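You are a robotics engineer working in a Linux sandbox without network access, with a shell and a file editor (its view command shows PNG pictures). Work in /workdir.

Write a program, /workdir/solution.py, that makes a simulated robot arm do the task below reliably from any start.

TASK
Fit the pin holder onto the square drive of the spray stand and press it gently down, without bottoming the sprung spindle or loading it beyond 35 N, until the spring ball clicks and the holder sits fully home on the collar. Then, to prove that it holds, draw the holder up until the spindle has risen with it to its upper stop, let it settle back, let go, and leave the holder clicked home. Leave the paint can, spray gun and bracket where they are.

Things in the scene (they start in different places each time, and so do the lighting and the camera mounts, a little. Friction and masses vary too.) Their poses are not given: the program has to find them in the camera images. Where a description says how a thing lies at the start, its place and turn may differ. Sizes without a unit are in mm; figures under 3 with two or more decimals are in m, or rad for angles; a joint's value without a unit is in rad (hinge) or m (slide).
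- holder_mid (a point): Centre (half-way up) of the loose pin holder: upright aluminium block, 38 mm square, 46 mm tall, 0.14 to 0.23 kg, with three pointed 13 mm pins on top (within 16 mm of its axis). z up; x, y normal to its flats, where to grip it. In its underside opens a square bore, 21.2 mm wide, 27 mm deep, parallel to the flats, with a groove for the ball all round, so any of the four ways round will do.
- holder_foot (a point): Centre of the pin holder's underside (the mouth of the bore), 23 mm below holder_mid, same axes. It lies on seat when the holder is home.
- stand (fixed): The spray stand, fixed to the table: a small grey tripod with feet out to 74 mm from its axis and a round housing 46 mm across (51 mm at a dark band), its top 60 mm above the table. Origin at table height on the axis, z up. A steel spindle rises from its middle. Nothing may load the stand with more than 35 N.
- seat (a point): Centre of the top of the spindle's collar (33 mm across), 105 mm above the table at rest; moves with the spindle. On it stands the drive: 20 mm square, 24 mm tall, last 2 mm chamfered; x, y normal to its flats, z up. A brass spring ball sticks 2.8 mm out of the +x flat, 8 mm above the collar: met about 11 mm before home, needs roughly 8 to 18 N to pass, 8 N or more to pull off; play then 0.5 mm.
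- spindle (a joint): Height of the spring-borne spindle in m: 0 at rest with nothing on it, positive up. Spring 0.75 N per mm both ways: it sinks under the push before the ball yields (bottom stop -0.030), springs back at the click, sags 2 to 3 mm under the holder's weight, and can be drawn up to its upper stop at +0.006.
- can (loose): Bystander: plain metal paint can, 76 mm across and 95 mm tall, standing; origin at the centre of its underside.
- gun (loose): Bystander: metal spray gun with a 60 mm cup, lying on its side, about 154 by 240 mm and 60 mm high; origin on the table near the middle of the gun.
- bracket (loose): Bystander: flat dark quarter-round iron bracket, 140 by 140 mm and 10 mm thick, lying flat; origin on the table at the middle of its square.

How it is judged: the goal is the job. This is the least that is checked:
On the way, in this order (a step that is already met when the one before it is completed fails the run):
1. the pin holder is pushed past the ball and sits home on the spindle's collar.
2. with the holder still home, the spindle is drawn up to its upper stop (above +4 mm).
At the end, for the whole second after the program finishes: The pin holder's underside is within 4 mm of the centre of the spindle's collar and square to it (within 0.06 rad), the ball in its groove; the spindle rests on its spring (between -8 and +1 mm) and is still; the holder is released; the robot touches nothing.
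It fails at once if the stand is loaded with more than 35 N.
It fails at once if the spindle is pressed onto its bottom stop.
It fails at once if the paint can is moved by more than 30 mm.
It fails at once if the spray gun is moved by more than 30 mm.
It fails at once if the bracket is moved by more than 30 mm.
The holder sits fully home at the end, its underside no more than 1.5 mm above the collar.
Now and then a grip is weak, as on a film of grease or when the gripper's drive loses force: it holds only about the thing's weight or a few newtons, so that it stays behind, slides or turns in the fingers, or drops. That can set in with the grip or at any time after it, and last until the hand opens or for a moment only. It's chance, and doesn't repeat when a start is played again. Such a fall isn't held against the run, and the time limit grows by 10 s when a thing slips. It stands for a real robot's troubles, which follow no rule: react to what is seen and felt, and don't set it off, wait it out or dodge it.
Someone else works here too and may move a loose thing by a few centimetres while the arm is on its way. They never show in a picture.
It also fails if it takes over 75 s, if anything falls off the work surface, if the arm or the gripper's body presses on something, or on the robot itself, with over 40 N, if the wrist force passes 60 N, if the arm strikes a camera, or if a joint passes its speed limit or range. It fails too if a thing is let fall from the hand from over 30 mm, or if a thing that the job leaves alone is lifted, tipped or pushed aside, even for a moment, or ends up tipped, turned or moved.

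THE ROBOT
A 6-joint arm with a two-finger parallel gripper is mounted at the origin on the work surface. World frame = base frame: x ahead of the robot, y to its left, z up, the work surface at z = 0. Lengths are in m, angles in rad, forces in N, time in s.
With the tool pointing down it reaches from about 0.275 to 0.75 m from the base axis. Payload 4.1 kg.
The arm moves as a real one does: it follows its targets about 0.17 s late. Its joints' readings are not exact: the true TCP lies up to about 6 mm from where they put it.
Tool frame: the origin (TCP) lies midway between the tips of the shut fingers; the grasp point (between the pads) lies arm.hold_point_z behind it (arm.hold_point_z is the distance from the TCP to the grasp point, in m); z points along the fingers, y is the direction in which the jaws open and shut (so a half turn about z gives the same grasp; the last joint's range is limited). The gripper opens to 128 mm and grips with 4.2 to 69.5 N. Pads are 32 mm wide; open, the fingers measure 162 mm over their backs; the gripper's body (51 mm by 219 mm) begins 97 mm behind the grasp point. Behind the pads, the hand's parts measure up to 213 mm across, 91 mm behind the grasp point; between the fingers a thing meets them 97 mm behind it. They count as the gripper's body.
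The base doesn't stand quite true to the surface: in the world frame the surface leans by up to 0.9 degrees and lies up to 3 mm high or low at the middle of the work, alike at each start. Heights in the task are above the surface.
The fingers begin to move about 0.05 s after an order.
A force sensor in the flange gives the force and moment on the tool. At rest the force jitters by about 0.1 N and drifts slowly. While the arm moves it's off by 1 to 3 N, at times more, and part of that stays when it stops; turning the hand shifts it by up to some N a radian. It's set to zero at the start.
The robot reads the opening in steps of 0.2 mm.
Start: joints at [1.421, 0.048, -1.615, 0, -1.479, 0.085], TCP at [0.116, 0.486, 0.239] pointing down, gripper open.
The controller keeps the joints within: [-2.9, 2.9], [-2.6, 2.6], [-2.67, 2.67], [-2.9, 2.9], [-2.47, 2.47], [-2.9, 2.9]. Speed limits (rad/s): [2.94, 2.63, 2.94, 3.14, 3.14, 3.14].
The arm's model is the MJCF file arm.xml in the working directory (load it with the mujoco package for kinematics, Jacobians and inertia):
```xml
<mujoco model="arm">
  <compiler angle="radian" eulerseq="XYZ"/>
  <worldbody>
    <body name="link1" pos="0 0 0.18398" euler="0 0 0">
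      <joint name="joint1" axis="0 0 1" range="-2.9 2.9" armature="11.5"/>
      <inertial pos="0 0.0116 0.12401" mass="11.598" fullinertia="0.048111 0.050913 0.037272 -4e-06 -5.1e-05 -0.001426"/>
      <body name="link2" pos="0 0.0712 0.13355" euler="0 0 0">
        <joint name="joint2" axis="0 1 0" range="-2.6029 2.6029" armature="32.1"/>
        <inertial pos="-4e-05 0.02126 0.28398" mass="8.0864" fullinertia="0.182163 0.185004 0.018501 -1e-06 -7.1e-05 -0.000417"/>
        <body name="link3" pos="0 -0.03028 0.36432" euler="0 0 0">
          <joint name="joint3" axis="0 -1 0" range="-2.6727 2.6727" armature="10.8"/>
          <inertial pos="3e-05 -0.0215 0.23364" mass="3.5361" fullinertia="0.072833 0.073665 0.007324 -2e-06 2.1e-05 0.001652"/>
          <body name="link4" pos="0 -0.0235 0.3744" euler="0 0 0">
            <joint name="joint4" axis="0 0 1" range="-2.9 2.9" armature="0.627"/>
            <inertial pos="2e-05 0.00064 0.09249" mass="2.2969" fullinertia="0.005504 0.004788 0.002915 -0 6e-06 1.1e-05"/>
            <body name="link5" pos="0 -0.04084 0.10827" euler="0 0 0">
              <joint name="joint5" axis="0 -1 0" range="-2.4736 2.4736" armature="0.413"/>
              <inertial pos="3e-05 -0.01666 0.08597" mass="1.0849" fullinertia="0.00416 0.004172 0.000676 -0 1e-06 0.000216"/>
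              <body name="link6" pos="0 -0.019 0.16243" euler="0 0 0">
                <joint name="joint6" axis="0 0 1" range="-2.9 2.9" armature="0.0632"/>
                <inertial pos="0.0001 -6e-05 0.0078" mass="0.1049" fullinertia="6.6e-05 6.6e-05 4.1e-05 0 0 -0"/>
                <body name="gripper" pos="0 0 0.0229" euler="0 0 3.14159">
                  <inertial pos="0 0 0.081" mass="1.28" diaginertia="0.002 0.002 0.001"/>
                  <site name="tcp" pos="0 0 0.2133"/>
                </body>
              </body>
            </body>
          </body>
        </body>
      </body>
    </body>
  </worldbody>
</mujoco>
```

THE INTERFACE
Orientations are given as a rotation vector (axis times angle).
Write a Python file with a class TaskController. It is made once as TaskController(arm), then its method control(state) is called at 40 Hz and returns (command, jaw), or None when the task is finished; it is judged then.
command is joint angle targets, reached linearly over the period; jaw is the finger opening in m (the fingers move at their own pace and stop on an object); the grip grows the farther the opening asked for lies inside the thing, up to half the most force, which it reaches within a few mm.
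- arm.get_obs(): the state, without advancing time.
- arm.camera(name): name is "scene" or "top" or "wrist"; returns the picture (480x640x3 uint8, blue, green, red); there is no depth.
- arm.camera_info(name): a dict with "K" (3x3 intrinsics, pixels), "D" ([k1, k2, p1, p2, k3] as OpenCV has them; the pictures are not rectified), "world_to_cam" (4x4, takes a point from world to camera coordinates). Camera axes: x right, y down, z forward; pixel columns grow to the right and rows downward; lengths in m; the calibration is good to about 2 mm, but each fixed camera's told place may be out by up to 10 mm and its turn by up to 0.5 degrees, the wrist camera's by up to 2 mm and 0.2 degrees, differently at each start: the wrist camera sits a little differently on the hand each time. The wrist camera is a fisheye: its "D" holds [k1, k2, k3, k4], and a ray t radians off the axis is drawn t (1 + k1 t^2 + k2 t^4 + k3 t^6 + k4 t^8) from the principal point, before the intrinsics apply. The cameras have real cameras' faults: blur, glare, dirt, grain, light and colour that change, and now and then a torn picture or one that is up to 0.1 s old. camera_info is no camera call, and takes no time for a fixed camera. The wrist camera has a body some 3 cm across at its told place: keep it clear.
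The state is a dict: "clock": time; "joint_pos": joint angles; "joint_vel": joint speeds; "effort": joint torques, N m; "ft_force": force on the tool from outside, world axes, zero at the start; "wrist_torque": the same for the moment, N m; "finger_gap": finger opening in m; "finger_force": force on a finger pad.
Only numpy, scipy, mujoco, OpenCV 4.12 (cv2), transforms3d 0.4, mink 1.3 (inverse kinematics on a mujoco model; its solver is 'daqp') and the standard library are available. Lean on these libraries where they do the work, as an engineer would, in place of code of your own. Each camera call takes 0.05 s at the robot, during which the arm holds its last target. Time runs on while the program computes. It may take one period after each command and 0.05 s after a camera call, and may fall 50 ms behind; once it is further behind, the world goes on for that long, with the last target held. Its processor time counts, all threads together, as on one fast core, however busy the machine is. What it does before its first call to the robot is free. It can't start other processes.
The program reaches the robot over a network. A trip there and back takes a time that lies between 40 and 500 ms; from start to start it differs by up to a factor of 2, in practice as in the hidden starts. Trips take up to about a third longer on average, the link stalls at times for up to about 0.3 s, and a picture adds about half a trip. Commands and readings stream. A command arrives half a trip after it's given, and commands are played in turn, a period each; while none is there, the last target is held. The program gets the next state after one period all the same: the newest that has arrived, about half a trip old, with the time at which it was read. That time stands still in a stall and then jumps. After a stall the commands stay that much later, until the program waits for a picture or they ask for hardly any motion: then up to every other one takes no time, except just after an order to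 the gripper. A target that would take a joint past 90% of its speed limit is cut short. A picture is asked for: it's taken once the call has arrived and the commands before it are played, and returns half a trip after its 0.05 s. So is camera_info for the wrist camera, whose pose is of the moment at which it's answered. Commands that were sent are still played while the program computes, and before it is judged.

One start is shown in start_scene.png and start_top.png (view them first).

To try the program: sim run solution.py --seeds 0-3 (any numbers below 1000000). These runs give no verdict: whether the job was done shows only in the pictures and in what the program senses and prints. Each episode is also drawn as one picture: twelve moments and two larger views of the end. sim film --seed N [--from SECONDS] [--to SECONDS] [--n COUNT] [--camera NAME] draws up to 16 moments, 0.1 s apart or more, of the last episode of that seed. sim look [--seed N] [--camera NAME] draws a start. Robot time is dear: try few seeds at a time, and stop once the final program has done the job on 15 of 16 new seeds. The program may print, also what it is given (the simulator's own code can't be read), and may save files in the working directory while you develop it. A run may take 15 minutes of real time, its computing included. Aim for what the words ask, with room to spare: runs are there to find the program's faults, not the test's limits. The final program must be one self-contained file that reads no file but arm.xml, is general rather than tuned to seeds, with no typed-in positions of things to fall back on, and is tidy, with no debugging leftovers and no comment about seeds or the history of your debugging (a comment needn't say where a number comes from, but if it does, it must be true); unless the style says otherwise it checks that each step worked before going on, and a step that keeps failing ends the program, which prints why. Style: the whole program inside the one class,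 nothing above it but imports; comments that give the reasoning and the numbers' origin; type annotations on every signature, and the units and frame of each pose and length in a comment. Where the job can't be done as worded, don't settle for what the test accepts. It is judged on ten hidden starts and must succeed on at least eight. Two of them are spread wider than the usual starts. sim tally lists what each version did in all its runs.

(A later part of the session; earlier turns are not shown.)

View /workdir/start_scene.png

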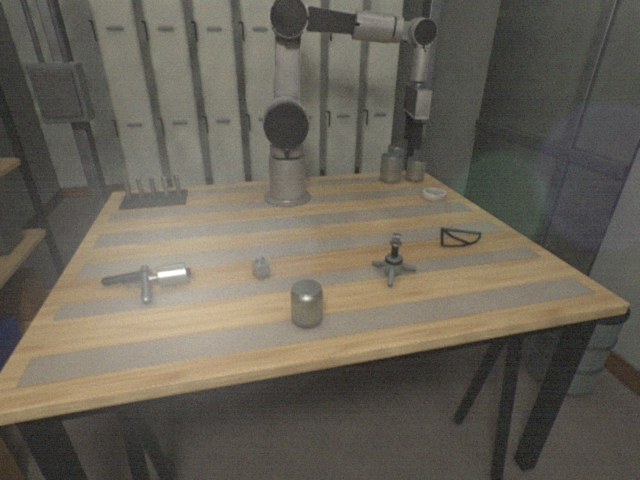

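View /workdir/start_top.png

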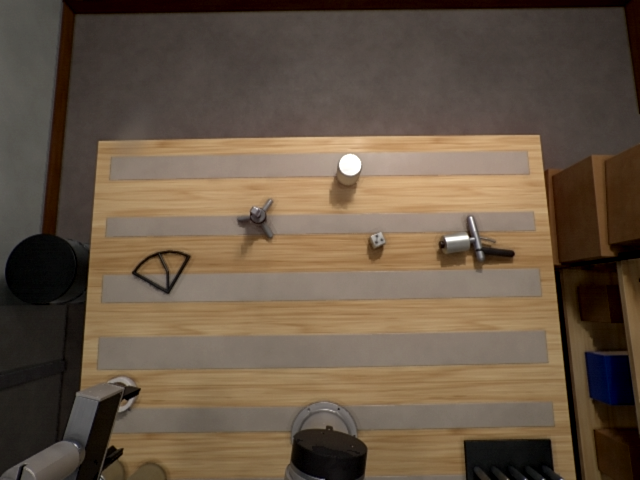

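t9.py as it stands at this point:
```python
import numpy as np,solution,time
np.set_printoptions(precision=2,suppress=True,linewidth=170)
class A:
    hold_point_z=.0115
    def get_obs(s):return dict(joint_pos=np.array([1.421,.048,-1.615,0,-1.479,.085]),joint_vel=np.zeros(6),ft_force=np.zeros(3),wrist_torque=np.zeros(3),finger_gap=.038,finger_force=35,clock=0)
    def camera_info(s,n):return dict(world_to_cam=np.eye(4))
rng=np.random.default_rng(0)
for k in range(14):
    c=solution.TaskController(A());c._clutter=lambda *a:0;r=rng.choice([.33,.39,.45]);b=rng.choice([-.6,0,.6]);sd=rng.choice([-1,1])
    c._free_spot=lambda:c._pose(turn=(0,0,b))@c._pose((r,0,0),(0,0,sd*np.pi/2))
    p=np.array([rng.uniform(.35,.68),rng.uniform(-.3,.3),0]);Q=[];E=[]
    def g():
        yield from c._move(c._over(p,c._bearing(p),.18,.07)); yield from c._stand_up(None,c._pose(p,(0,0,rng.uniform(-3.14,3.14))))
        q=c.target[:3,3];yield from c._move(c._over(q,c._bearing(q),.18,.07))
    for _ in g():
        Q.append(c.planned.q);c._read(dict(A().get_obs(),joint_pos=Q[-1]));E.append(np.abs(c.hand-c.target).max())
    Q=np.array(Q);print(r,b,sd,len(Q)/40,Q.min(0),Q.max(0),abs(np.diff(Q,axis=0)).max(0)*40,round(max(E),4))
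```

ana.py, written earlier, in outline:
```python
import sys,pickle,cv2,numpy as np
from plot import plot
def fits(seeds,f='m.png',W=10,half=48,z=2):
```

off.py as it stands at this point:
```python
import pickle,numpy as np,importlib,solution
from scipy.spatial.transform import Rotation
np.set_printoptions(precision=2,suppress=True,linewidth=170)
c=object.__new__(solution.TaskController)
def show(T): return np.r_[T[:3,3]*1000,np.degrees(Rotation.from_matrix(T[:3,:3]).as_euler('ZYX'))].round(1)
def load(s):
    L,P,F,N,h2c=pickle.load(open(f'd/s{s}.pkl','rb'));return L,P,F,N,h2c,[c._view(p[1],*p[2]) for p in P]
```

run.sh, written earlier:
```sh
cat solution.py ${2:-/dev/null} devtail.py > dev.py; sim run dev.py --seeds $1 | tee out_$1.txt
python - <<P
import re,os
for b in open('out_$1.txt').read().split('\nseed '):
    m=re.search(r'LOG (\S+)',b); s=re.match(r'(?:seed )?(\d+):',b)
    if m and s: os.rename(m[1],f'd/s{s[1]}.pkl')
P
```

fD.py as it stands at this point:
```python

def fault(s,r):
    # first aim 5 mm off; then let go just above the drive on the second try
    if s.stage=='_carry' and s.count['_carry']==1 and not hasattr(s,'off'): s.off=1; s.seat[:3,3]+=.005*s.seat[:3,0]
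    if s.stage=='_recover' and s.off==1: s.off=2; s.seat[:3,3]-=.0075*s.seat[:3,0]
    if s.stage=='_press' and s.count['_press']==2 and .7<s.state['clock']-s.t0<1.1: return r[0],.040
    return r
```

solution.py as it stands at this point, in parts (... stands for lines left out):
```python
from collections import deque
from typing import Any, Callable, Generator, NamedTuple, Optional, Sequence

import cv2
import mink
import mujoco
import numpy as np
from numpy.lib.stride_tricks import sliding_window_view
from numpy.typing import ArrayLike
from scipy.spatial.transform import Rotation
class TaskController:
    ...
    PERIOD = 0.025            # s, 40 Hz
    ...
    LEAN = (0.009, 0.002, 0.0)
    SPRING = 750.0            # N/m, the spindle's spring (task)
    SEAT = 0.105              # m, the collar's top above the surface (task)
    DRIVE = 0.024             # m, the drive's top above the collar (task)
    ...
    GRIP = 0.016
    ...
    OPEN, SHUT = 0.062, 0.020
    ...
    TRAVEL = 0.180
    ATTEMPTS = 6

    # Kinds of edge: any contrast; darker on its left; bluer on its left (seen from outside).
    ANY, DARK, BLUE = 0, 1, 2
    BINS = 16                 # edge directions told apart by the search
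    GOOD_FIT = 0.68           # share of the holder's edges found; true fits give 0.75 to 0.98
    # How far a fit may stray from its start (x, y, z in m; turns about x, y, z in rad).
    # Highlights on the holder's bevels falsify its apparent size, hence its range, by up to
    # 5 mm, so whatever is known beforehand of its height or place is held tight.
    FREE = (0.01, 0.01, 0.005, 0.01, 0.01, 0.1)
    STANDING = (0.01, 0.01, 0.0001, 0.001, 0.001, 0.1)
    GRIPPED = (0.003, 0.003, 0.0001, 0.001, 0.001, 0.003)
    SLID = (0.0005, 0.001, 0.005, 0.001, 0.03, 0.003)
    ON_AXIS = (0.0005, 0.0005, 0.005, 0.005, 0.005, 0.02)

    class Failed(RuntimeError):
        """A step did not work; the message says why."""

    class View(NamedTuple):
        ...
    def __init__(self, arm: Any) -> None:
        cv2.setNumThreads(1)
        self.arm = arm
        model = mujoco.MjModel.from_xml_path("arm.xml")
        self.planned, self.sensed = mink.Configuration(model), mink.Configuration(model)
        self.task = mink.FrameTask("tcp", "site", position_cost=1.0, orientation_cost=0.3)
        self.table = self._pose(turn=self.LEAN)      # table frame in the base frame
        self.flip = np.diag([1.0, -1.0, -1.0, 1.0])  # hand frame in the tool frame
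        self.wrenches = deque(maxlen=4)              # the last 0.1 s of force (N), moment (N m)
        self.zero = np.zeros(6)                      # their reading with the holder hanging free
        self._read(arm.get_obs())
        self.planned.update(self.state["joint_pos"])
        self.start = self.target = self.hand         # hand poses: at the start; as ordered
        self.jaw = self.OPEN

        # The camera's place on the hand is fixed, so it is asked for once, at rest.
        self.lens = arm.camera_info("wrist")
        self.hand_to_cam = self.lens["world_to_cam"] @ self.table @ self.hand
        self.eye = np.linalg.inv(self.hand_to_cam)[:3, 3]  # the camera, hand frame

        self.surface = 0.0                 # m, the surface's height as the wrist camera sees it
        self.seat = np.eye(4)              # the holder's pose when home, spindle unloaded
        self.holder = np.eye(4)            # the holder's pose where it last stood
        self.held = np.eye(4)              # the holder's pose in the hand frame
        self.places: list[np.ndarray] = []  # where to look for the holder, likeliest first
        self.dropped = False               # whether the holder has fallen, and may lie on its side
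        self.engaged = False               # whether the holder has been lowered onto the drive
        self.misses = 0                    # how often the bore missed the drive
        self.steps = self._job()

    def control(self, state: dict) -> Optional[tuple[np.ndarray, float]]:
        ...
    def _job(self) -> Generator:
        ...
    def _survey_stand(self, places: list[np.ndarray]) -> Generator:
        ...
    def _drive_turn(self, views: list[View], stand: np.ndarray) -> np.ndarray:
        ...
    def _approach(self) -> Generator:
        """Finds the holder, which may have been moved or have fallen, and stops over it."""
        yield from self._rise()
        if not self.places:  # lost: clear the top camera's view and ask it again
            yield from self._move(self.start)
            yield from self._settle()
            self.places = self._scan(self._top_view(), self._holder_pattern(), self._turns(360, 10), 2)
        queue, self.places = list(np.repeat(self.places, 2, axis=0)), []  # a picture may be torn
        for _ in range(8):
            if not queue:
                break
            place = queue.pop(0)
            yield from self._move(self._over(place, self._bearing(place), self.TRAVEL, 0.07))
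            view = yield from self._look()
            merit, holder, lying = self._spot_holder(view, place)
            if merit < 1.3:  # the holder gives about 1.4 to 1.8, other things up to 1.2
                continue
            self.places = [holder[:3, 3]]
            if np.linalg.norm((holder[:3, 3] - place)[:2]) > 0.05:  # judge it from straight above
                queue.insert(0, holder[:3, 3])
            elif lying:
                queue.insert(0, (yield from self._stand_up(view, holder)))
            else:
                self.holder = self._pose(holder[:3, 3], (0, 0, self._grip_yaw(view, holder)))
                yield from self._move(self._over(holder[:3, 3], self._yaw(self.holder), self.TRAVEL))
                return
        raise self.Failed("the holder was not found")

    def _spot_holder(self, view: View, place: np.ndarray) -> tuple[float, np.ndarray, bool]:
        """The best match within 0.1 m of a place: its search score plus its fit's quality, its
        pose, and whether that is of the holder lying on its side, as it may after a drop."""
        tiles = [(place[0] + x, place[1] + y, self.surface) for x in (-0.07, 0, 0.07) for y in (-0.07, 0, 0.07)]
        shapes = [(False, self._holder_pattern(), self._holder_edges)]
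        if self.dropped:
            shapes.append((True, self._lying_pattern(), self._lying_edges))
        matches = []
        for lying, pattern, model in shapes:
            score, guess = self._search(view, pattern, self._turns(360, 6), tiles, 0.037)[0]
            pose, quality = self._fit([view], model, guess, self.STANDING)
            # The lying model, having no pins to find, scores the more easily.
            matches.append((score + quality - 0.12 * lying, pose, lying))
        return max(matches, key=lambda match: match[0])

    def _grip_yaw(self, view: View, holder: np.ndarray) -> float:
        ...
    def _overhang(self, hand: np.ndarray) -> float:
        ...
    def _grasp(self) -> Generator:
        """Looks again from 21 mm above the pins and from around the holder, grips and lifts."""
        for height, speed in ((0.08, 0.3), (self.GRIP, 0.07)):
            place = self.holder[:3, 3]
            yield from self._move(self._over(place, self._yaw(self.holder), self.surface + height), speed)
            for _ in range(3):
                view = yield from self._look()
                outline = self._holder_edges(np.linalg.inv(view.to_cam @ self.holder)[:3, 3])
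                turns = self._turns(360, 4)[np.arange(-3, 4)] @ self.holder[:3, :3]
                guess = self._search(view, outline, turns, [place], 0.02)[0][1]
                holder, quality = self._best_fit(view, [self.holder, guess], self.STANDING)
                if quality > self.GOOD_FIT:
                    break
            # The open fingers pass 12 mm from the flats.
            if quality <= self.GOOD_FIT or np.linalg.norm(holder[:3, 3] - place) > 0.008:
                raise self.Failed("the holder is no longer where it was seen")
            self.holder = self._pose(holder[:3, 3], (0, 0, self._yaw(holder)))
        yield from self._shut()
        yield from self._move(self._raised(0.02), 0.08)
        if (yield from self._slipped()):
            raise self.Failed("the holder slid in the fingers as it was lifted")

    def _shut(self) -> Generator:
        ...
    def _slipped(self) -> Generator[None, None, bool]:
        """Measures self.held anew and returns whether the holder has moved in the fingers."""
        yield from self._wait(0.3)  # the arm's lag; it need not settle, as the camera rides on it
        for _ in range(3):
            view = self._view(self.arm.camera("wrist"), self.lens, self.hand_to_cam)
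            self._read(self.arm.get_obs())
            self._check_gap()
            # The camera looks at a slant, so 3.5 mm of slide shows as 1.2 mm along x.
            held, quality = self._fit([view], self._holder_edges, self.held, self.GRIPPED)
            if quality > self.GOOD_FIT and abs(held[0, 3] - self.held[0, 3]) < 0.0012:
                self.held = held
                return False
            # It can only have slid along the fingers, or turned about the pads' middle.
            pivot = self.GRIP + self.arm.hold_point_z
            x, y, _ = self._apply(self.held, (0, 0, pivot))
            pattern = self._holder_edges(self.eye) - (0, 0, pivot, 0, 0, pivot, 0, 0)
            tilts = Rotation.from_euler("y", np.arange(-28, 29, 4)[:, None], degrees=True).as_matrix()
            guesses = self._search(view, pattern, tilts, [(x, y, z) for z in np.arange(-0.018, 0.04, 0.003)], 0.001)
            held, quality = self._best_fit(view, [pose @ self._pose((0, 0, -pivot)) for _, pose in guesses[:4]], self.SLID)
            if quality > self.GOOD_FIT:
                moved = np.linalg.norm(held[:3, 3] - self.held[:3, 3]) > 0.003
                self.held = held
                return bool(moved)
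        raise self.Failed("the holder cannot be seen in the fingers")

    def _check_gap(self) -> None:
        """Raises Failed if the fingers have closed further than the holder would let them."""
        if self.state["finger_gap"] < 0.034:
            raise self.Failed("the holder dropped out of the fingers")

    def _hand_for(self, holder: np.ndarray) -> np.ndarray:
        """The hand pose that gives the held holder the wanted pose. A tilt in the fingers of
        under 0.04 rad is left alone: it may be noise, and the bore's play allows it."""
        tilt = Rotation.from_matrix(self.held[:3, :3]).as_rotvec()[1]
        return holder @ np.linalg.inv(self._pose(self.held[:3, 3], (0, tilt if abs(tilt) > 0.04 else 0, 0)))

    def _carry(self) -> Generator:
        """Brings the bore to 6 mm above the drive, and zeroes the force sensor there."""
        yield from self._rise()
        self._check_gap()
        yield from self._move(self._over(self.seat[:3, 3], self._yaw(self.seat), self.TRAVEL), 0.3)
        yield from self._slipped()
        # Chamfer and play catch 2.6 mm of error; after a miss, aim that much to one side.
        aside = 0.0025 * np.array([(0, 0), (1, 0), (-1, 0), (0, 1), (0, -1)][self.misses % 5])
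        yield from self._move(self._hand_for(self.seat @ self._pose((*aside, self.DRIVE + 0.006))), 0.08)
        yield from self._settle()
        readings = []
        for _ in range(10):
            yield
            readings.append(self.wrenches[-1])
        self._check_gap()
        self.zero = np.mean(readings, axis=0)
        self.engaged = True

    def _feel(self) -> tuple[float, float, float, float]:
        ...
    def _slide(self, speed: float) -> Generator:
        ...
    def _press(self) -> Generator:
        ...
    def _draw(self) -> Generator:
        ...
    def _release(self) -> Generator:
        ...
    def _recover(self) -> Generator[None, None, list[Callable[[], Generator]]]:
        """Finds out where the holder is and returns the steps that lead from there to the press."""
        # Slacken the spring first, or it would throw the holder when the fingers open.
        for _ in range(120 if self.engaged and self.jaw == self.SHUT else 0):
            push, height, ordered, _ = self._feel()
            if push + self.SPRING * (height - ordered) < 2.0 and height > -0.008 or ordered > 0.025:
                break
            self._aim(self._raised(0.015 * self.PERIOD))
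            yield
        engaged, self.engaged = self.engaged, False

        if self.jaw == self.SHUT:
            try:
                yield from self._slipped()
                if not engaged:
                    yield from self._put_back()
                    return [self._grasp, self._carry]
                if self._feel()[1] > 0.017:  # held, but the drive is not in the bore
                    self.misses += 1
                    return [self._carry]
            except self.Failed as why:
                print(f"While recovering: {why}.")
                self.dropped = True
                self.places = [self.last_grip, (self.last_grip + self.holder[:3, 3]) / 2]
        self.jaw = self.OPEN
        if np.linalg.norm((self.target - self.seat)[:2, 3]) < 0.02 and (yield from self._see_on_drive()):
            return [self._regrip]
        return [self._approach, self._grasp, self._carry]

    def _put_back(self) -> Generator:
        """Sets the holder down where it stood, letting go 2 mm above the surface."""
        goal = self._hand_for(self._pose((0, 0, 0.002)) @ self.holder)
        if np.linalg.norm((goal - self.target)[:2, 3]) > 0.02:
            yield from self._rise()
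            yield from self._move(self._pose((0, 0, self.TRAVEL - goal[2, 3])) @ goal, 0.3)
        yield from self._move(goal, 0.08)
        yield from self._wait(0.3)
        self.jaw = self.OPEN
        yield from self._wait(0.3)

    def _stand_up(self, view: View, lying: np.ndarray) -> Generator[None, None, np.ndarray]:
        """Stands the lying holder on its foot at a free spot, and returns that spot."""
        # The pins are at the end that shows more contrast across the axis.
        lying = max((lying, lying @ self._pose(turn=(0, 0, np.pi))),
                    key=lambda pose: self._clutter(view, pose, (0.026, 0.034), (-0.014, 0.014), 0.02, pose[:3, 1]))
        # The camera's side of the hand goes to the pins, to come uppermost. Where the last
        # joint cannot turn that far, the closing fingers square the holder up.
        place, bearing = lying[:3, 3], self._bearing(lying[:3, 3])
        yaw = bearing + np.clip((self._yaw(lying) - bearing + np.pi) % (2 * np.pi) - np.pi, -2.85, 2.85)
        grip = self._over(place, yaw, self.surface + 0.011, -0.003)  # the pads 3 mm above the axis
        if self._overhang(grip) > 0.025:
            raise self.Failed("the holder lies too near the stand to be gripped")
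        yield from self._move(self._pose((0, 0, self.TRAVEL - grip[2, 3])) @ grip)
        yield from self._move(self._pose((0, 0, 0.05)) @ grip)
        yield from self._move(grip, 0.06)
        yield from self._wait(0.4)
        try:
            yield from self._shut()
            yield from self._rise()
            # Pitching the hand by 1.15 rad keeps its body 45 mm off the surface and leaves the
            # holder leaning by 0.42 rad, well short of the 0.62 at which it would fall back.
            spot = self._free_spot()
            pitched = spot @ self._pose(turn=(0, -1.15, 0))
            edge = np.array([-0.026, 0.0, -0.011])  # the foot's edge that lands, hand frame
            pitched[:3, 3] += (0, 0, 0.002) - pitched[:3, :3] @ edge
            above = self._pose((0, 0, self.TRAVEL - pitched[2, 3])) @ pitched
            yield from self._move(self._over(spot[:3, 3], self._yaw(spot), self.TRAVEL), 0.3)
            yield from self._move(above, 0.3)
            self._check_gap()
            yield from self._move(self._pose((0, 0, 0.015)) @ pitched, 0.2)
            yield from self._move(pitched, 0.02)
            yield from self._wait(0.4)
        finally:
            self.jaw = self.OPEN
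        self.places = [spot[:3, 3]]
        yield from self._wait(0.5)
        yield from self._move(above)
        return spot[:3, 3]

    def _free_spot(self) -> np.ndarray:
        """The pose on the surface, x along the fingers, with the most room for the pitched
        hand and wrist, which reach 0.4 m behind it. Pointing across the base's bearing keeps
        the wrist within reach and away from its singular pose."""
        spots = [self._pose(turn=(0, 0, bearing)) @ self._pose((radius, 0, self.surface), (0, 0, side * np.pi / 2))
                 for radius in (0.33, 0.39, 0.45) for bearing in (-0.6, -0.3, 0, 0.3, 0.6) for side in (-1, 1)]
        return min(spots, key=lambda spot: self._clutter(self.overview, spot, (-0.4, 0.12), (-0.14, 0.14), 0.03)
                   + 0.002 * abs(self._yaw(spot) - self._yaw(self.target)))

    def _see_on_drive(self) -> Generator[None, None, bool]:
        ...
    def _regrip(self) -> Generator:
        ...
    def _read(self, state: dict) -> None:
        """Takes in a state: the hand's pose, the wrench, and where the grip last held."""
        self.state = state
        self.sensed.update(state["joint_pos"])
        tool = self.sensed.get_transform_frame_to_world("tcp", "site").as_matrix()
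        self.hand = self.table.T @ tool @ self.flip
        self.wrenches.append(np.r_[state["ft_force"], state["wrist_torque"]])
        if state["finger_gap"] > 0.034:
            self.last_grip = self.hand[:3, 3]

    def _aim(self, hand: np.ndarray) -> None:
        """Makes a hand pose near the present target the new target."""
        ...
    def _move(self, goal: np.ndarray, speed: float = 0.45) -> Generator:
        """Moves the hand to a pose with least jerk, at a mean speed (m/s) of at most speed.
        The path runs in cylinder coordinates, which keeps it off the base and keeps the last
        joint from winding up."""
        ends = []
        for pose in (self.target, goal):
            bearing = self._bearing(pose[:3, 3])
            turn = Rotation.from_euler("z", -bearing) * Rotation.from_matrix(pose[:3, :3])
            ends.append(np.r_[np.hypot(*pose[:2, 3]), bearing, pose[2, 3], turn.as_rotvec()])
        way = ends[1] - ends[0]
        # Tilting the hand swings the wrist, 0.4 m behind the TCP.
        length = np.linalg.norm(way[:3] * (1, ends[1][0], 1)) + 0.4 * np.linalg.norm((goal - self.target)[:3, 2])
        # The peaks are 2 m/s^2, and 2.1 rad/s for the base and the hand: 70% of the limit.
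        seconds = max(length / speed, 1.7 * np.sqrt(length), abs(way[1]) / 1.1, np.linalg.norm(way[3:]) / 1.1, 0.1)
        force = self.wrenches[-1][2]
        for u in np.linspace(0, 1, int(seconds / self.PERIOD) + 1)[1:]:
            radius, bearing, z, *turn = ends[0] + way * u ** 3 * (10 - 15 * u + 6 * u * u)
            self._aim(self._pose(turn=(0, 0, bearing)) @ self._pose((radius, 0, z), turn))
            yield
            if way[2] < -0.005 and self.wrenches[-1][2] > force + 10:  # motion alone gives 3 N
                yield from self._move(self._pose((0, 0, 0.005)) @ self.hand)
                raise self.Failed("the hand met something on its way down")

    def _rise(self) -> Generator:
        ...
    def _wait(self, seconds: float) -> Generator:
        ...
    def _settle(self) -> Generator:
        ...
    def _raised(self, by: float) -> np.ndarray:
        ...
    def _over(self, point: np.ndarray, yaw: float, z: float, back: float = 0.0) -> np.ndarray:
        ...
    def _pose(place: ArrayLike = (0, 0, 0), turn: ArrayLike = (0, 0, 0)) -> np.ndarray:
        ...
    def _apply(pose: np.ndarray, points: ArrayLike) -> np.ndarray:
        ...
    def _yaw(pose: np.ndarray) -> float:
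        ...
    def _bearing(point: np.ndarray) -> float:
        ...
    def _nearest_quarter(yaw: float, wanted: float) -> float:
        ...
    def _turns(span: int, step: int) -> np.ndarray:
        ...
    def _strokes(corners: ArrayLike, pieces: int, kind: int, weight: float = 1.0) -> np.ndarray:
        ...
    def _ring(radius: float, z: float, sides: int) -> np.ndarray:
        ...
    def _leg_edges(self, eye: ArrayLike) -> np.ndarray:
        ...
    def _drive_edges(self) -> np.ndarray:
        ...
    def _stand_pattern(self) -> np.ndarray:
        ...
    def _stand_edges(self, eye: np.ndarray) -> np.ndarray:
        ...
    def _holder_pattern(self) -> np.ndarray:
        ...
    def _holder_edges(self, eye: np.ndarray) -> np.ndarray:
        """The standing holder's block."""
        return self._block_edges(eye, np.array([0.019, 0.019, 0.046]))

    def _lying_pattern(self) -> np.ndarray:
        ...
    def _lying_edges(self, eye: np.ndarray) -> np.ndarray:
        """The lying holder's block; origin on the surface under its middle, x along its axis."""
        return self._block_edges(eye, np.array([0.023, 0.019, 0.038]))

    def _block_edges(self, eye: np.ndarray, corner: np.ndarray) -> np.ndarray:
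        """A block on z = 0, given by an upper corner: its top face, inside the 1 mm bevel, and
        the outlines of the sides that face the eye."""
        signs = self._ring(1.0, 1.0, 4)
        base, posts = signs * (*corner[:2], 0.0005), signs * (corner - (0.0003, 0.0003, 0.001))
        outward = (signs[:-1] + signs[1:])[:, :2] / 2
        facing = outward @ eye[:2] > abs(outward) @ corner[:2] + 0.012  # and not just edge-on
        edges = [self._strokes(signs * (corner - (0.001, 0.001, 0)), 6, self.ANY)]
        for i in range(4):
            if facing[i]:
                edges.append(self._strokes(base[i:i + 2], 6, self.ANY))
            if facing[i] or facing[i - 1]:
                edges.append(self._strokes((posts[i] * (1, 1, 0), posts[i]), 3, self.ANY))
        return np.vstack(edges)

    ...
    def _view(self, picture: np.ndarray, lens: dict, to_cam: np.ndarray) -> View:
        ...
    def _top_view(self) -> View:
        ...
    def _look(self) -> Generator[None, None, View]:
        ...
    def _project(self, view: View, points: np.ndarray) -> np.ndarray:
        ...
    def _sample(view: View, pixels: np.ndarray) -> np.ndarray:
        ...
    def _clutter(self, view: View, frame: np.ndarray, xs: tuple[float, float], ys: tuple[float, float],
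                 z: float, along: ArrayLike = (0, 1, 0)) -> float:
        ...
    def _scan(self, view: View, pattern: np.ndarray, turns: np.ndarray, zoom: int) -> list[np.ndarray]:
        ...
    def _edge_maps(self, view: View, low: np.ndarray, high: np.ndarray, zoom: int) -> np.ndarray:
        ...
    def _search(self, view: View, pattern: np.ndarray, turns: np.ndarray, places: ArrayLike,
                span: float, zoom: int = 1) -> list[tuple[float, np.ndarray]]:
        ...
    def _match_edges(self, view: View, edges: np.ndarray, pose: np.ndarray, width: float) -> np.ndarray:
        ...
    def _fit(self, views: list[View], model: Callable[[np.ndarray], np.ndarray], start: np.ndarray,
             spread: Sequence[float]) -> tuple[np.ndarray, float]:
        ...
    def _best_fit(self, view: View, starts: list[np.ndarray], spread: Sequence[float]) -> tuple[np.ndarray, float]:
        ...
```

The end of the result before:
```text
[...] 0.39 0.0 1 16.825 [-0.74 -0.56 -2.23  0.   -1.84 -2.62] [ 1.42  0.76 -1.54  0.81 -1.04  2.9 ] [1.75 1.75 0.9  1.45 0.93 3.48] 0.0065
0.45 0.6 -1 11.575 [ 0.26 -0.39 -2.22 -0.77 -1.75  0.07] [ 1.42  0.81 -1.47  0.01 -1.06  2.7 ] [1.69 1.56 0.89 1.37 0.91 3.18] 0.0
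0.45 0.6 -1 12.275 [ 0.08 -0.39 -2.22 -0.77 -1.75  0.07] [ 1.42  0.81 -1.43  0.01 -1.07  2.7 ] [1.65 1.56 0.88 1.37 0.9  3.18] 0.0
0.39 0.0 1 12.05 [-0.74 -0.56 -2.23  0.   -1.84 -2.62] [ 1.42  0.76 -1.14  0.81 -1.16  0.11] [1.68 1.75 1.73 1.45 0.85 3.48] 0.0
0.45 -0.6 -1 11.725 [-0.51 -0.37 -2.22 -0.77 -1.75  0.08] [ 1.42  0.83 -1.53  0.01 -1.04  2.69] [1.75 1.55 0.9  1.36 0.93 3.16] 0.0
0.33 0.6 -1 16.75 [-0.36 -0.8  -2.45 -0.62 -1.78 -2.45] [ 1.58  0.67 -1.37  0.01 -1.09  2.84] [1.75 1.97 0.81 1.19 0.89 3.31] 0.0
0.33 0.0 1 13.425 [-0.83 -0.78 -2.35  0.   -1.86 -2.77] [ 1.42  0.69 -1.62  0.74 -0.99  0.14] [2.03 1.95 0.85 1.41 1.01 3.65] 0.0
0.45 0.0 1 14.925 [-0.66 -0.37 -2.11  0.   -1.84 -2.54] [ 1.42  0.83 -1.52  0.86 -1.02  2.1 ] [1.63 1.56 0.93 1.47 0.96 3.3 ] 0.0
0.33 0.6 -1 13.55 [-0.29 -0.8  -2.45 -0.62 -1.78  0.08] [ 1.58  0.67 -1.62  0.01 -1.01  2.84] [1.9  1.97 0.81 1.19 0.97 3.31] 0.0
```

```bash
cd /workdir; python - <<'E'
s=open('solution.py').read()
def rep(a,b):
    global s
    assert a in s,a
    s=s.replace(a,b)
rep('''        # Tilting the hand swings the wrist, 0.4 m behind the TCP.
        length = np.linalg.norm(way[:3] * (1, ends[1][0], 1)) + 0.4 * np.linalg.norm((goal - self.target)[:3, 2])
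        # The peaks are 2 m/s^2, and 2.1 rad/s for the base and the hand: 70% of the limit.
        seconds = max(length / speed, 1.7 * np.sqrt(length), abs(way[1]) / 1.1, np.linalg.norm(way[3:]) / 1.1, 0.1)
''','''        length = np.linalg.norm(way[:3] * (1, ends[1][0], 1))
        turn = max(abs(way[1]), np.linalg.norm(way[3:]))
        tilt = np.linalg.norm((goal - self.target)[:3, 2])
        # This holds the peaks to 2 m/s^2 and to about 70% of the joints' speed limits; a tilt
        # goes slower than a turn, since it swings the whole wrist.
        seconds = max(length / speed, 1.7 * np.sqrt(length), turn / 1.1, tilt / 0.45, 0.1)
''')
rep('''            radius, bearing, z, *turn = ends[0]''','''            radius, bearing, z, *attitude = ends[0]''')
rep("self._pose((radius, 0, z), turn))","self._pose((radius, 0, z), attitude))")
rep('''            turn = Rotation.from_euler("z", -bearing) * Rotation.from_matrix(pose[:3, :3])
            ends.append(np.r_[np.hypot(*pose[:2, 3]), bearing, pose[2, 3], turn.as_rotvec()])''','''            attitude = Rotation.from_euler("z", -bearing) * Rotation.from_matrix(pose[:3, :3])
            ends.append(np.r_[np.hypot(*pose[:2, 3]), bearing, pose[2, 3], attitude.as_rotvec()])''')
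rep("-2.85, 2.85","-2.8, 2.8");rep("side * np.pi / 2))\n","side * 1.4))\n");rep("self._move(above, 0.3)","self._move(above)")
open('solution.py','w').write(s)
E
sed -i 's/sd\*np.pi\/2/sd*1.4/' t9.py; python t9.py; sed -i 's/and s.off==1/and getattr(s,"off",0)==1/' fD.py;  bash run.sh 17 fC.py; bash run.sh 16 fD.py
```

```text
0.45 0.0 1 15.675 [-0.72 -0.4  -2.14  0.   -1.74 -2.56] [ 1.42  0.75 -1.62  0.92 -0.98  0.1 ] [2.05 1.06 0.55 1.1  1.03 2.33] 0.0
0.33 0.0 1 13.25 [-0.9  -0.82 -2.37  0.   -1.8  -2.7 ] [ 1.42  0.63 -1.5   0.8  -1.05  0.14] [1.65 1.34 0.99 1.04 0.92 2.54] 0.0
0.39 0.6 -1 17.625 [ 0.64 -0.62 -2.39 -0.77 -1.69 -2.71] [ 1.51  0.66 -1.62  0.01 -0.97  2.79] [1.51 1.19 0.99 0.96 1.1  2.26] 0.0
0.45 0.6 1 13.275 [-0.12 -0.41 -2.15  0.   -1.74 -2.54] [ 1.42  0.74 -1.62  0.92 -0.98  0.31] [1.56 1.06 0.78 1.1  1.03 2.34] 0.0
0.33 -0.6 -1 16.275 [-0.48 -0.82 -2.49 -0.68 -1.72 -1.54] [ 1.42  0.61 -1.62  0.01 -0.97  2.84] [2.04 1.34 0.56 0.87 1.08 2.28] 0.0
0.39 0.0 1 18.225 [-0.8  -0.6  -2.27  0.   -1.77 -2.62] [ 1.42  0.68 -1.54  0.86 -1.04  2.86] [1.75 1.19 0.53 1.07 0.93 2.42] 0.0
0.45 0.6 -1 13.225 [ 0.26 -0.42 -2.28 -0.84 -1.66  0.07] [ 1.42  0.73 -1.47  0.01 -1.06  2.72] [1.69 1.06 0.89 1.03 0.91 2.24] 0.0
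0.45 0.6 -1 13.925 [ 0.08 -0.42 -2.28 -0.84 -1.66  0.07] [ 1.42  0.73 -1.43  0.01 -1.07  2.72] [1.65 1.06 0.81 1.03 0.9  2.24] 0.0
0.39 0.0 1 13.675 [-0.8  -0.6  -2.27  0.   -1.77 -2.62] [ 1.42  0.68 -1.14  0.86 -1.16  0.11] [1.45 1.52 1.73 1.07 0.85 2.42] 0.0
0.45 -0.6 -1 13.225 [-0.51 -0.4  -2.27 -0.84 -1.65  0.08] [ 1.42  0.74 -1.53  0.01 -1.04  2.71] [1.75 1.05 0.9  1.02 0.93 2.23] 0.0
0.33 0.6 -1 18.275 [-0.36 -0.84 -2.49 -0.68 -1.73 -2.45] [ 1.65  0.6  -1.37  0.01 -1.09  2.85] [1.58 1.35 0.51 0.88 0.89 2.29] 0.0
0.33 0.0 1 15.125 [-0.9  -0.82 -2.37  0.   -1.8  -2.72] [ 1.42  0.63 -1.62  0.8  -0.99  0.14] [1.55 1.34 0.6  1.04 1.01 2.54] 0.0
0.45 0.0 1 16.425 [-0.72 -0.4  -2.14  0.   -1.74 -2.54] [ 1.42  0.75 -1.62  0.92 -1.02  2.1 ] [1.63 1.06 0.55 1.1  0.96 2.33] 0.0
0.33 0.6 -1 15.225 [-0.29 -0.84 -2.49 -0.68 -1.73  0.08] [ 1.65  0.6  -1.62  0.01 -1.01  2.85] [1.9  1.35 0.75 0.88 0.97 2.29] 0.0
seed 17: ran (45.78 s, 0.44 s of it while the program computed)
  peaks (forces smoothed over 0.04 s; joint_speed as a share of its limit): {'wrist_N': 9.34, 'joint_speed': 0.5}
  printed:
    3.2   fit FREE 0.84 [661.7, 88.8, -2.2, 109.4, -0.7, 0.6] 0.84
    6.5   fit FREE 0.91 [662.6, 88.4, -1.4, -10.5, -0.0, 0.2] 0.53
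    6.5 seat [662.5, 87.9, 103.6, -10.5, 0.0, 0.0] -0.0014
    8.9   fit STANDING 0.98 [465.7, -246.7, -1.4, -50.2, -0.0, 0.0] 0.81
    11.1   fit STANDING 0.93 [465.3, -245.8, -1.4, -50.7, -0.0, 0.0] 0.85
    13.2   fit STANDING 0.91 [464.8, -245.5, -1.4, -50.3, 0.0, 0.0] 0.82
    14.4   fit GRIPPED 0.89 [0.1, 0.6, -16.0, -0.1, -0.0, -0.0] 
    Attempt 1 failed: the holder dropped out of the fingers.
    17.0 _recover
    While recovering: the holder dropped out of the fingers.
    18.3   fit ON_AXIS 0.44 [662.5, 88.5, 104.4, -9.9, -0.1, -0.1] 
    18.5   fit ON_AXIS 0.39 [662.8, 88.4, 121.8, -10.6, 0.1, -0.1] 
    18.8   fit ON_AXIS 0.41 [662.3, 88.3, 107.8, -9.4, -0.1, 0.0] 
    20.6   fit STANDING 0.89 [671.9, -74.2, -1.4, -9.5, -0.0, -0.0] 0.62
    20.6   fit STANDING 0.64 [668.6, 88.5, -1.4, -164.0, -0.0, -0.0] 0.61
    22.4   fit STANDING 0.98 [672.4, -73.3, -1.4, -99.1, -0.0, 0.0] 0.71
    22.4   fit STANDING 0.81 [675.4, -74.2, -1.4, -9.9, -0.0, -0.0] 0.66
    24.6   fit STANDING 0.97 [671.3, -72.8, -1.4, -9.5, -0.0, 0.0] 0.78
    26.4   fit STANDING 0.95 [671.5, -73.2, -1.4, -9.2, 0.0, -0.0] 0.74
    27.5   fit GRIPPED 0.90 [0.7, 1.0, -16.2, 0.0, 0.0, -0.0] 
    29.3   fit GRIPPED 0.85 [0.9, 1.0, -16.2, 0.0, 0.0, -0.0] 
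    35.6   fit GRIPPED 0.82 [0.7, 1.0, -16.2, 0.0, 0.0, -0.0] 
    35.6 PRESS peak 11.56 side 4.72 home 0.0000 seat shift [0.16 0.27]
    42.5 DRAW peak -6.96 side 2.87 top 0.0081 level 0.0004
    43.3   fit ON_AXIS 0.90 [662.9, 88.4, 102.1, -10.5, -0.3, -0.0] 
    44.4 END [0.1, 0.3, -1.5, 0.0, -0.3, -0.0]
    Done: the holder is clicked home and held the pull to the upper stop.
    LOG d/r_14546.pkl
seed 17 drawn, picture: /workdir/pics/film_19_17.png
1 run
seed 16: ran (64.98 s, 0.38 s of it while the program computed)
  peaks (forces smoothed over 0.04 s; joint_speed as a share of its limit): {'wrist_N': 17.81, 'joint_speed': 0.63}; upsets: ['holder was moved 20 mm at 1.7 s']
  printed:
    3.6   fit FREE 0.82 [586.9, -201.8, -1.5, 107.8, 0.3, 0.4] 0.90
    6.8   fit FREE 0.89 [587.1, -201.2, -1.0, -12.3, 0.0, 0.7] 0.49
    6.8 seat [586.8, -202.8, 104.0, -12.3, 0.0, 0.0] -0.0010
    9.3   fit STANDING 0.99 [525.4, 218.5, -1.0, 4.1, 0.0, -0.0] 0.75
    12.1   fit STANDING 0.93 [526.2, 215.6, -1.0, 94.8, -0.0, 0.0] 0.85
    14.3   fit STANDING 0.89 [526.5, 215.2, -1.0, 94.7, -0.0, -0.0] 0.77
    15.4   fit GRIPPED 0.76 [-0.4, 0.7, -16.0, -0.0, -0.0, -0.0] 
    18.0   fit GRIPPED 0.67 [-0.5, 0.6, -15.9, -0.0, -0.0, -0.0] 
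    18.0   fit SLID 0.93 [2.0, 1.4, -10.7, -0.0, 1.1, 0.0] 0.55
    Attempt 1 failed: the bore missed the drive.
    22.9 _recover
    23.9   fit GRIPPED 0.90 [2.0, 1.5, -10.7, -0.0, 1.1, 0.0] 
    24.9   fit GRIPPED 0.93 [2.0, 1.4, -10.7, -0.0, 1.1, 0.0] 
    Attempt 2 failed: the bore missed the drive.
    30.6 _recover
    31.6   fit GRIPPED 0.60 [1.8, 2.2, -10.7, -0.0, 1.1, 0.0] 
    31.6   fit SLID 0.94 [-7.6, 2.0, -8.2, 0.0, 20.4, 0.0] 0.56
    32.6   fit GRIPPED 0.89 [-7.6, 1.9, -8.1, 0.1, 20.4, 0.0] 
    Attempt 3 failed: the bore missed the drive.
    38.4 _recover
    39.4   fit GRIPPED 0.89 [-7.5, 1.4, -8.1, 0.1, 20.4, 0.0] 
    41.0   fit GRIPPED 0.84 [-7.6, 1.8, -8.1, 0.1, 20.4, 0.0] 
    Attempt 4 failed: the bore missed the drive.
    46.6 _recover
    47.5   fit GRIPPED 0.89 [-7.5, 1.4, -8.1, 0.1, 20.4, 0.0] 
    49.1   fit GRIPPED 0.86 [-7.6, 1.8, -8.1, 0.1, 20.4, 0.0] 
    Attempt 5 failed: the bore missed the drive.
    54.7 _recover
    55.6   fit GRIPPED 0.90 [-7.5, 1.4, -8.1, 0.1, 20.4, 0.0] 
    57.1   fit GRIPPED 0.84 [-7.6, 1.8, -8.1, 0.1, 20.4, 0.0] 
    Attempt 6 failed: the bore missed the drive.
    62.7 _recover
    63.6   fit GRIPPED 0.90 [-7.5, 1.5, -8.1, 0.1, 20.4, 0.0] 
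    Stopped: the job failed 6 times.
    LOG d/r_57961.pkl
seed 16 drawn, picture: /workdir/pics/film_20_16.png
1 run
```

```bash
cd /workdir; python -c "
import ana; ana.fits([16],W=7,z=4,half=35)"
cat > t10.py <<'E'
from off import *
import solution,inspect,textwrap
C=solution.TaskController;src=textwrap.dedent(inspect.getsource(C._block_edges))
D=[]
for s in (7,9,12,14,15,16,17,18):
    L,P,F,N,h2c,W=load(s);first={}
    for f in F:first.setdefault(f[0],f)
    for i,f in first.items():
        if f[5]=='_holder_edges' and f[2]>.66 and not(s==18 and i in(4,5)) and not (s==16 and i>8) and not (s==15 and i==9) and not(s==17 and i in (13,14)):D.append((s,i,W[i],f[3]))
for b in (.001,.0008,.0006,.0004):
    g=dict(np=np);exec(src.replace("(0.001, 0.001, 0))",f"({b}, {b}, {.001-b}))"),g);C._block_edges=g['_block_edges']
    R=[c._fit([w],c._holder_edges,T,C.STANDING) for s,i,w,T in D];q=np.array([r[1] for r in R])
    Fa=[c._fit([w],c._holder_edges,T@c._pose((0,.012,0)),C.STANDING)[1] for s,i,w,T in D]
    print(b,np.sort(q)[:10],np.median(q).round(2),'false',np.percentile(Fa,[50,90]))
    print('    in-hand x',[(s,round(r[0][0,3]*1e3,1)) for (s,i,w,T),r in zip(D,R) if abs(T[0,3])<.01])
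E
python t10.py | sed 's/np.float64//g'
```

View /workdir/m.png

```text
0.001 [0.71 0.73 0.75 0.76 0.76 0.77 0.78 0.79 0.8  0.81] 0.89 false [0.59 0.69]
    in-hand x [(7, (0.8)), (7, (1.1)), (7, (0.9)), (9, (0.8)), (9, (0.8)), (9, (0.8)), (12, (-0.5)), (12, (0.1)), (12, (0.1)), (12, (-0.2)), (14, (-1.6)), (14, (-0.9)), (14, (-1.3)), (15, (0.1)), (15, (-0.3)), (15, (1.1)), (15, (-0.1)), (15, (-0.2)), (16, (-0.3)), (16, (-0.5)), (17, (0.2)), (17, (0.7)), (17, (0.9)), (17, (0.7)), (18, (-0.2)), (18, (0.1)), (18, (-0.5)), (18, (-0.4))]
0.0008 [0.72 0.73 0.73 0.75 0.75 0.75 0.77 0.77 0.81 0.82] 0.91 false [0.59 0.66]
    in-hand x [(7, (0.8)), (7, (0.8)), (7, (0.8)), (9, (0.7)), (9, (0.7)), (9, (0.7)), (12, (-0.6)), (12, (0.0)), (12, (-0.2)), (12, (-0.2)), (14, (-1.7)), (14, (-0.9)), (14, (-1.2)), (15, (-0.0)), (15, (-0.4)), (15, (1.1)), (15, (-0.3)), (15, (-0.4)), (16, (-0.4)), (16, (0.8)), (17, (0.0)), (17, (0.5)), (17, (0.7)), (17, (0.6)), (18, (0.8)), (18, (0.1)), (18, (-0.5)), (18, (-0.5))]
0.0006 [0.7  0.75 0.76 0.76 0.77 0.78 0.78 0.79 0.79 0.79] 0.89 false [0.58 0.66]
    in-hand x [(7, (0.8)), (7, (0.6)), (7, (0.6)), (9, (0.5)), (9, (0.6)), (9, (0.6)), (12, (-0.6)), (12, (-0.1)), (12, (-0.3)), (12, (-0.4)), (14, (-1.6)), (14, (-0.4)), (14, (-1.3)), (15, (-0.1)), (15, (-0.3)), (15, (1.2)), (15, (-0.5)), (15, (-0.2)), (16, (-0.1)), (16, (0.6)), (17, (-0.0)), (17, (0.3)), (17, (0.5)), (17, (0.3)), (18, (0.7)), (18, (-0.0)), (18, (-0.5)), (18, (-0.6))]
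0.0004 [0.71 0.72 0.77 0.77 0.77 0.78 0.79 0.8  0.8  0.8 ] 0.89 false [0.59 0.67]
    in-hand x [(7, (0.7)), (7, (0.6)), (7, (0.6)), (9, (0.4)), (9, (0.5)), (9, (0.4)), (12, (-0.5)), (12, (-0.2)), (12, (-0.4)), (12, (-0.4)), (14, (-1.1)), (14, (-0.6)), (14, (-1.1)), (15, (-0.3)), (15, (-0.4)), (15, (1.1)), (15, (-0.6)), (15, (-0.5)), (16, (0.3)), (16, (0.3)), (17, (0.6)), (17, (0.1)), (17, (0.2)), (17, (0.2)), (18, (0.4)), (18, (-0.2)), (18, (-0.3)), (18, (-0.2))]
```

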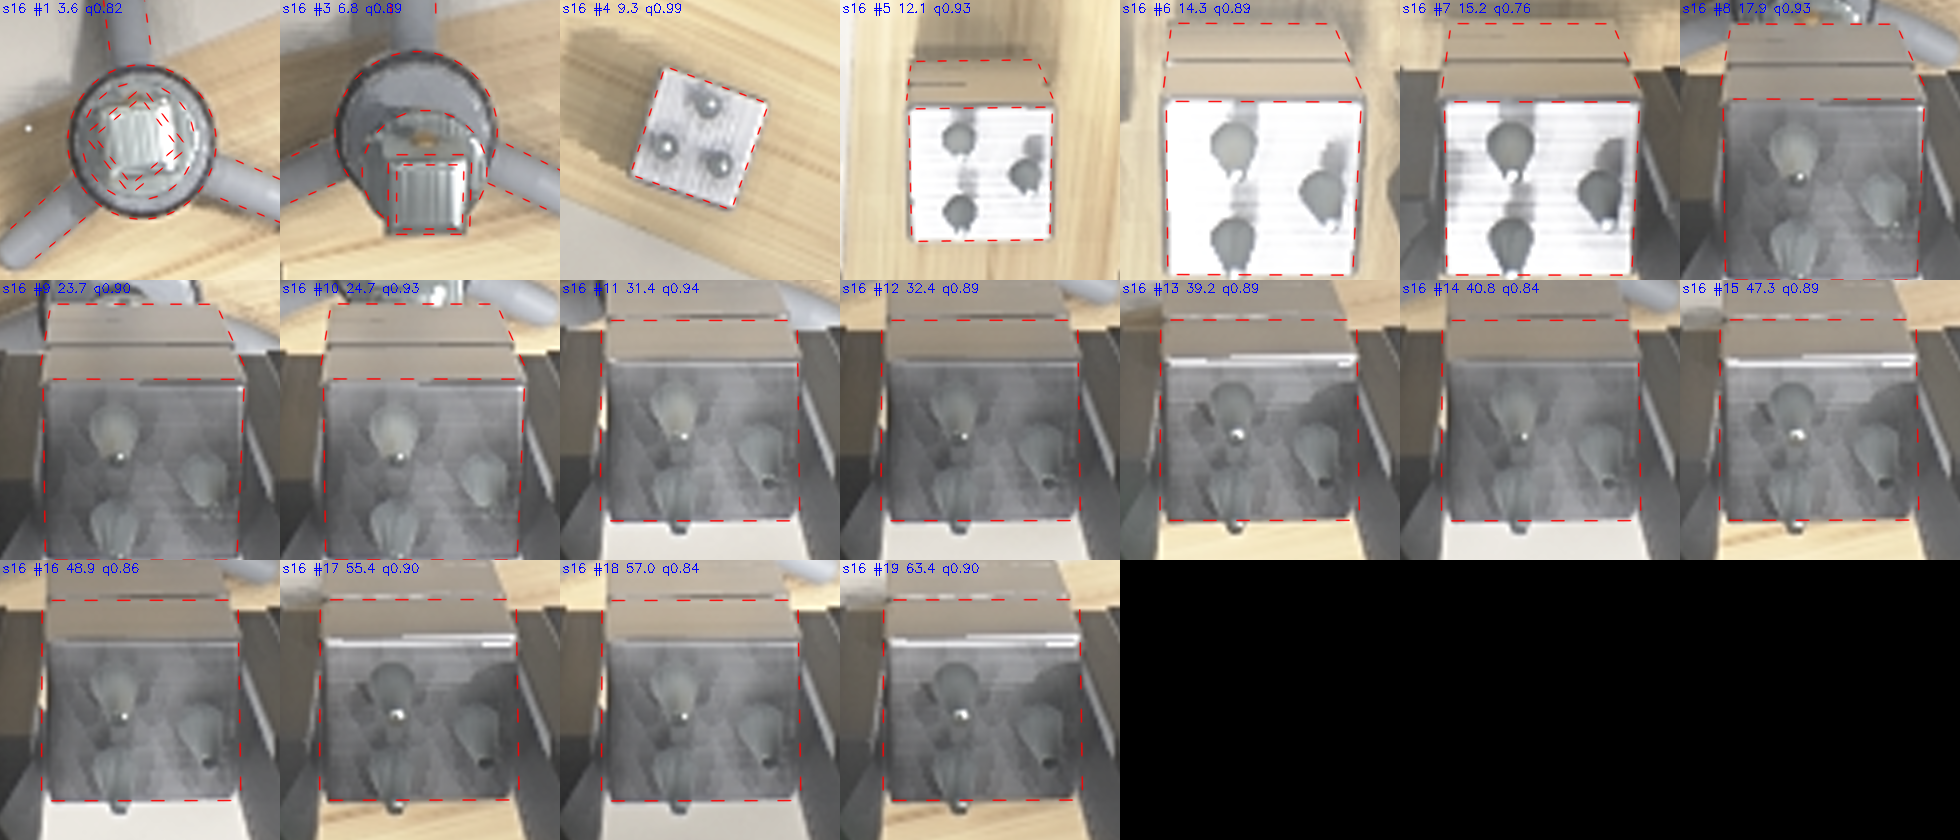

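```bash
cd /workdir; python - <<'E'
s=open('solution.py').read()
def rep(a,b):
    global s
    assert a in s,a
    s=s.replace(a,b)
def between(a,b,new):
    global s
    i=s.index(a);j=s.index(b,i);s=s[:i]+new+s[j:]
rep("signs * (corner - (0.001, 0.001, 0))","signs * (corner - 0.0005)")
rep('''its top face, inside the 1 mm bevel, and
        the outlines of the sides that face the eye."""''','''the middle of the 1 mm bevel round its top
        (the lighting decides which of its edges shows), and the sides that face the eye."""''')
rep("SLID = (0.0005, 0.001,","SLID = (0.0001, 0.001,")
between("            # It can only have slid along","    def _check_gap",'''            held, quality = self._fit_slid(view)
            moved = bool(np.linalg.norm((held - self.held)[:3, 3]) > 0.003)
            if quality > (self.GOOD_FIT if moved else self.FAIR_FIT):
                self.held = held if moved else self.held
                return moved
        raise self.Failed("the holder cannot be made out in the fingers")

    def _fit_slid(self, view: View) -> tuple[np.ndarray, float]:
        """The holder's pose (hand frame, as the view) and the fit's quality, given that it has
        slid along the fingers or turned about the pads' middle."""
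        pivot = self.GRIP + self.arm.hold_point_z
        x, y, _ = self._apply(self.held, (0, 0, pivot))
        pattern = self._holder_edges(self.eye) - (0, 0, pivot, 0, 0, pivot, 0, 0)
        places = [(x, y, z) for z in np.arange(-0.018, 0.04, 0.002)]
        fits = []
        for tilts in ([0], np.arange(-28, 29, 4)):  # degrees
            turns = Rotation.from_euler("y", np.c_[tilts], degrees=True).as_matrix()
            for _, start in self._search(view, pattern, turns, places, 0.0)[:3]:
                start[:2, 3] = x, y
                fits.append(self._fit([view], self._holder_edges, start @ self._pose((0, 0, -pivot)), self.SLID))
        # A tilt can make the seam on the holder's side pass for an edge, so it must fit better.
        return max(fits, key=lambda fit: fit[1] - 0.6 * abs(fit[0][0, 2]))

''')
rep("    # How far a fit may stray","    FAIR_FIT = 0.58           # enough where its place is known; the bare drive gives under 0.5\n    # How far a fit may stray")
between("    def _hand_for","        yield from self._settle()\n        readings",'''    def _carry(self) -> Generator:
        """Brings the bore to 6 mm above the drive, and zeroes the force sensor there."""
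        yield from self._rise()
        self._check_gap()
        yield from self._move(self._over(self.seat[:3, 3], self._yaw(self.seat), self.TRAVEL), 0.3)
        yield from self._slipped()
        if abs(self.held[0, 2]) > 0.05:  # the bore's play allows about this tilt
            raise self.Failed("the holder turned in the fingers")
        # Chamfer and play catch 2.6 mm of error. After a miss, aim about that much aside along
        # x, where the camera's slant makes the holder's place the least sure.
        aside = (0.0, 0.0025, -0.0025)[self.misses]
        yield from self._move(self.seat @ self._pose((aside, 0, self.DRIVE + 0.006) - self.held[:3, 3]), 0.08)
''')
between("        if self.jaw == self.SHUT:\n            try:","    def _stand_up",'''        if self.jaw == self.SHUT:
            moved = None  # unknown
            with suppress(self.Failed):
                moved = yield from self._slipped()
            if self.state["finger_gap"] < 0.034:
                self.places = [self.last_grip, (self.last_grip + self.holder[:3, 3]) / 2]
            elif not engaged or self._feel()[1] > 0.017:  # held, and not on the drive
                if engaged and moved is False and self.misses < 2:
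                    self.misses += 1
                    return [self._carry]
                # If it is not known how far it has slid down, leave room for that.
                yield from self._put_back(0.02 if moved is None else 0.002)
                return [self._grasp, self._carry]
        self.jaw = self.OPEN
        if np.linalg.norm((self.target - self.seat)[:2, 3]) < 0.02 and (yield from self._see_on_drive()):
            return [self._regrip]
        return [self._approach, self._grasp, self._carry]

    def _put_back(self, gap: float) -> Generator:
        """Sets the holder down where it was picked up, letting go gap (m) above the surface."""
        goal = self._pose((0, 0, gap)) @ self.origin @ np.linalg.inv(self.held)
        if np.linalg.norm((goal - self.target)[:2, 3]) > 0.02:
            yield from self._rise()
            yield from self._move(self._pose((0, 0, self.TRAVEL - goal[2, 3])) @ goal, 0.3)
            yield from self._move(self._pose((0, 0, 0.02)) @ goal)
        with suppress(self.Failed):  # meeting the surface early does as well
            yield from self._move(goal, 0.02)
        yield from self._wait(0.3)
        self.jaw, self.holder, self.misses = self.OPEN, self.origin, 0
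        yield from self._wait(0.3)

''')
rep("(self.last_grip + self.holder[:3, 3]) / 2","(self.last_grip + self.origin[:3, 3]) / 2")
rep("        yield from self._shut()\n        yield from self._move(self._raised(0.02)","        self.origin = self.holder\n        yield from self._shut()\n        yield from self._move(self._raised(0.02)")
rep("        self.held = np.eye(4) ","        self.origin = np.eye(4)            # the holder's pose where it was picked up\n        self.held = np.eye(4) ")
rep("from collections import deque\n","from collections import deque\nfrom contextlib import suppress\n")
rep('''            if quality > self.GOOD_FIT:
                self.holder = holder
                return True''','''            if quality > self.FAIR_FIT:
                self.holder = holder
                return True''')
rep('''            self.last_grip = self.hand[:3, 3]
''','''            self.last_grip = self.hand[:3, 3]
        else:
            self.dropped = True
''')
rep('''the wrench, and where the grip last held."""''','''the wrench, and whether and where it lost the holder."""''')
open('solution.py','w').write(s)
E
cat > t11.py <<'E'
from off import *
import time
class A: hold_point_z=.0115
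c.arm=A
for s,ids in ((16,(7,8,9,11,12,13)),(12,(7,8,11)),(15,(8,9,10,12)),(14,(7,8)),(18,(9,18))):
    L,P,F,N,h2c,W=load(s);c.eye=np.linalg.inv(h2c)[:3,3]
    h=next(f[3] for f in F if abs(f[3][0,3])<.01);c.held=c._pose((np.clip(h[0,3],-.001,.001),h[1,3],-.016))
    for i in ids:
        t=time.time();T,q=c._fit_slid(W[i]);G,qg=c._fit([W[i]],c._holder_edges,c.held,c.GRIPPED);print(s,i,show(T),round(q,2),'| gripped',show(G)[0],round(qg,2),round(time.time()-t,2))
E
python t11.py
```

```text
16 7 [  1.5   0.8 -15.9   0.   -3.    0. ] 0.95 | gripped 0.4 0.92 0.06
16 8 [ -0.3   1.2 -14.4  -0.    1.4  -0. ] 0.75 | gripped 0.4 0.77 0.06
16 9 [  1.6   1.2 -14.5   0.   -2.3   0. ] 0.84 | gripped 0.3 0.78 0.06
16 11 [  3.5   0.8 -22.7   0.1  -9.1  -0. ] 0.86 | gripped 0.0 0.63 0.06
16 12 [  1.6   1.  -22.3   0.   -4.5   0. ] 0.88 | gripped 0.0 0.6 0.06
16 13 [  1.6   0.5 -22.8   0.   -4.3   0. ] 0.88 | gripped 3.1 0.67 0.06
12 7 [  1.    1.2 -33.4   0.   -2.3  -0. ] 0.87 | gripped 3.2 0.6 0.06
12 8 [  1.    1.3 -31.5  -0.   -0.4  -0. ] 0.83 | gripped -0.8 0.55 0.06
12 11 [  1.    1.  -14.3   0.   -0.6   0. ] 0.88 | gripped -0.1 0.89 0.06
15 8 [  0.1   3.  -14.7  -0.    0.9  -0. ] 0.94 | gripped -0.2 0.86 0.06
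15 9 [ 0.1  3.2 -8.7  0.1  0.3  0. ] 0.9 | gripped -1.8 0.67 0.06
15 10 [ 0.1  3.2 -8.7  0.   0.3 -0. ] 0.88 | gripped -1.8 0.65 0.06
15 12 [  0.1   3.1 -13.5  -0.    0.7  -0. ] 0.87 | gripped -0.3 0.81 0.06
14 7 [ -1.    0.3 -16.3  -0.   -1.6  -0. ] 0.92 | gripped -1.2 0.8 0.06
14 8 [ -1.    0.6 -14.2  -0.    1.3  -0. ] 0.96 | gripped -0.7 0.9 0.06
18 9 [ -0.2  -0.4 -16.8   0.   -1.2   0. ] 0.87 | gripped 0.6 0.75 0.06
18 18 [ -0.2   0.6 -15.8   0.    0.1   0. ] 0.9 | gripped -0.1 0.85 0.06
```

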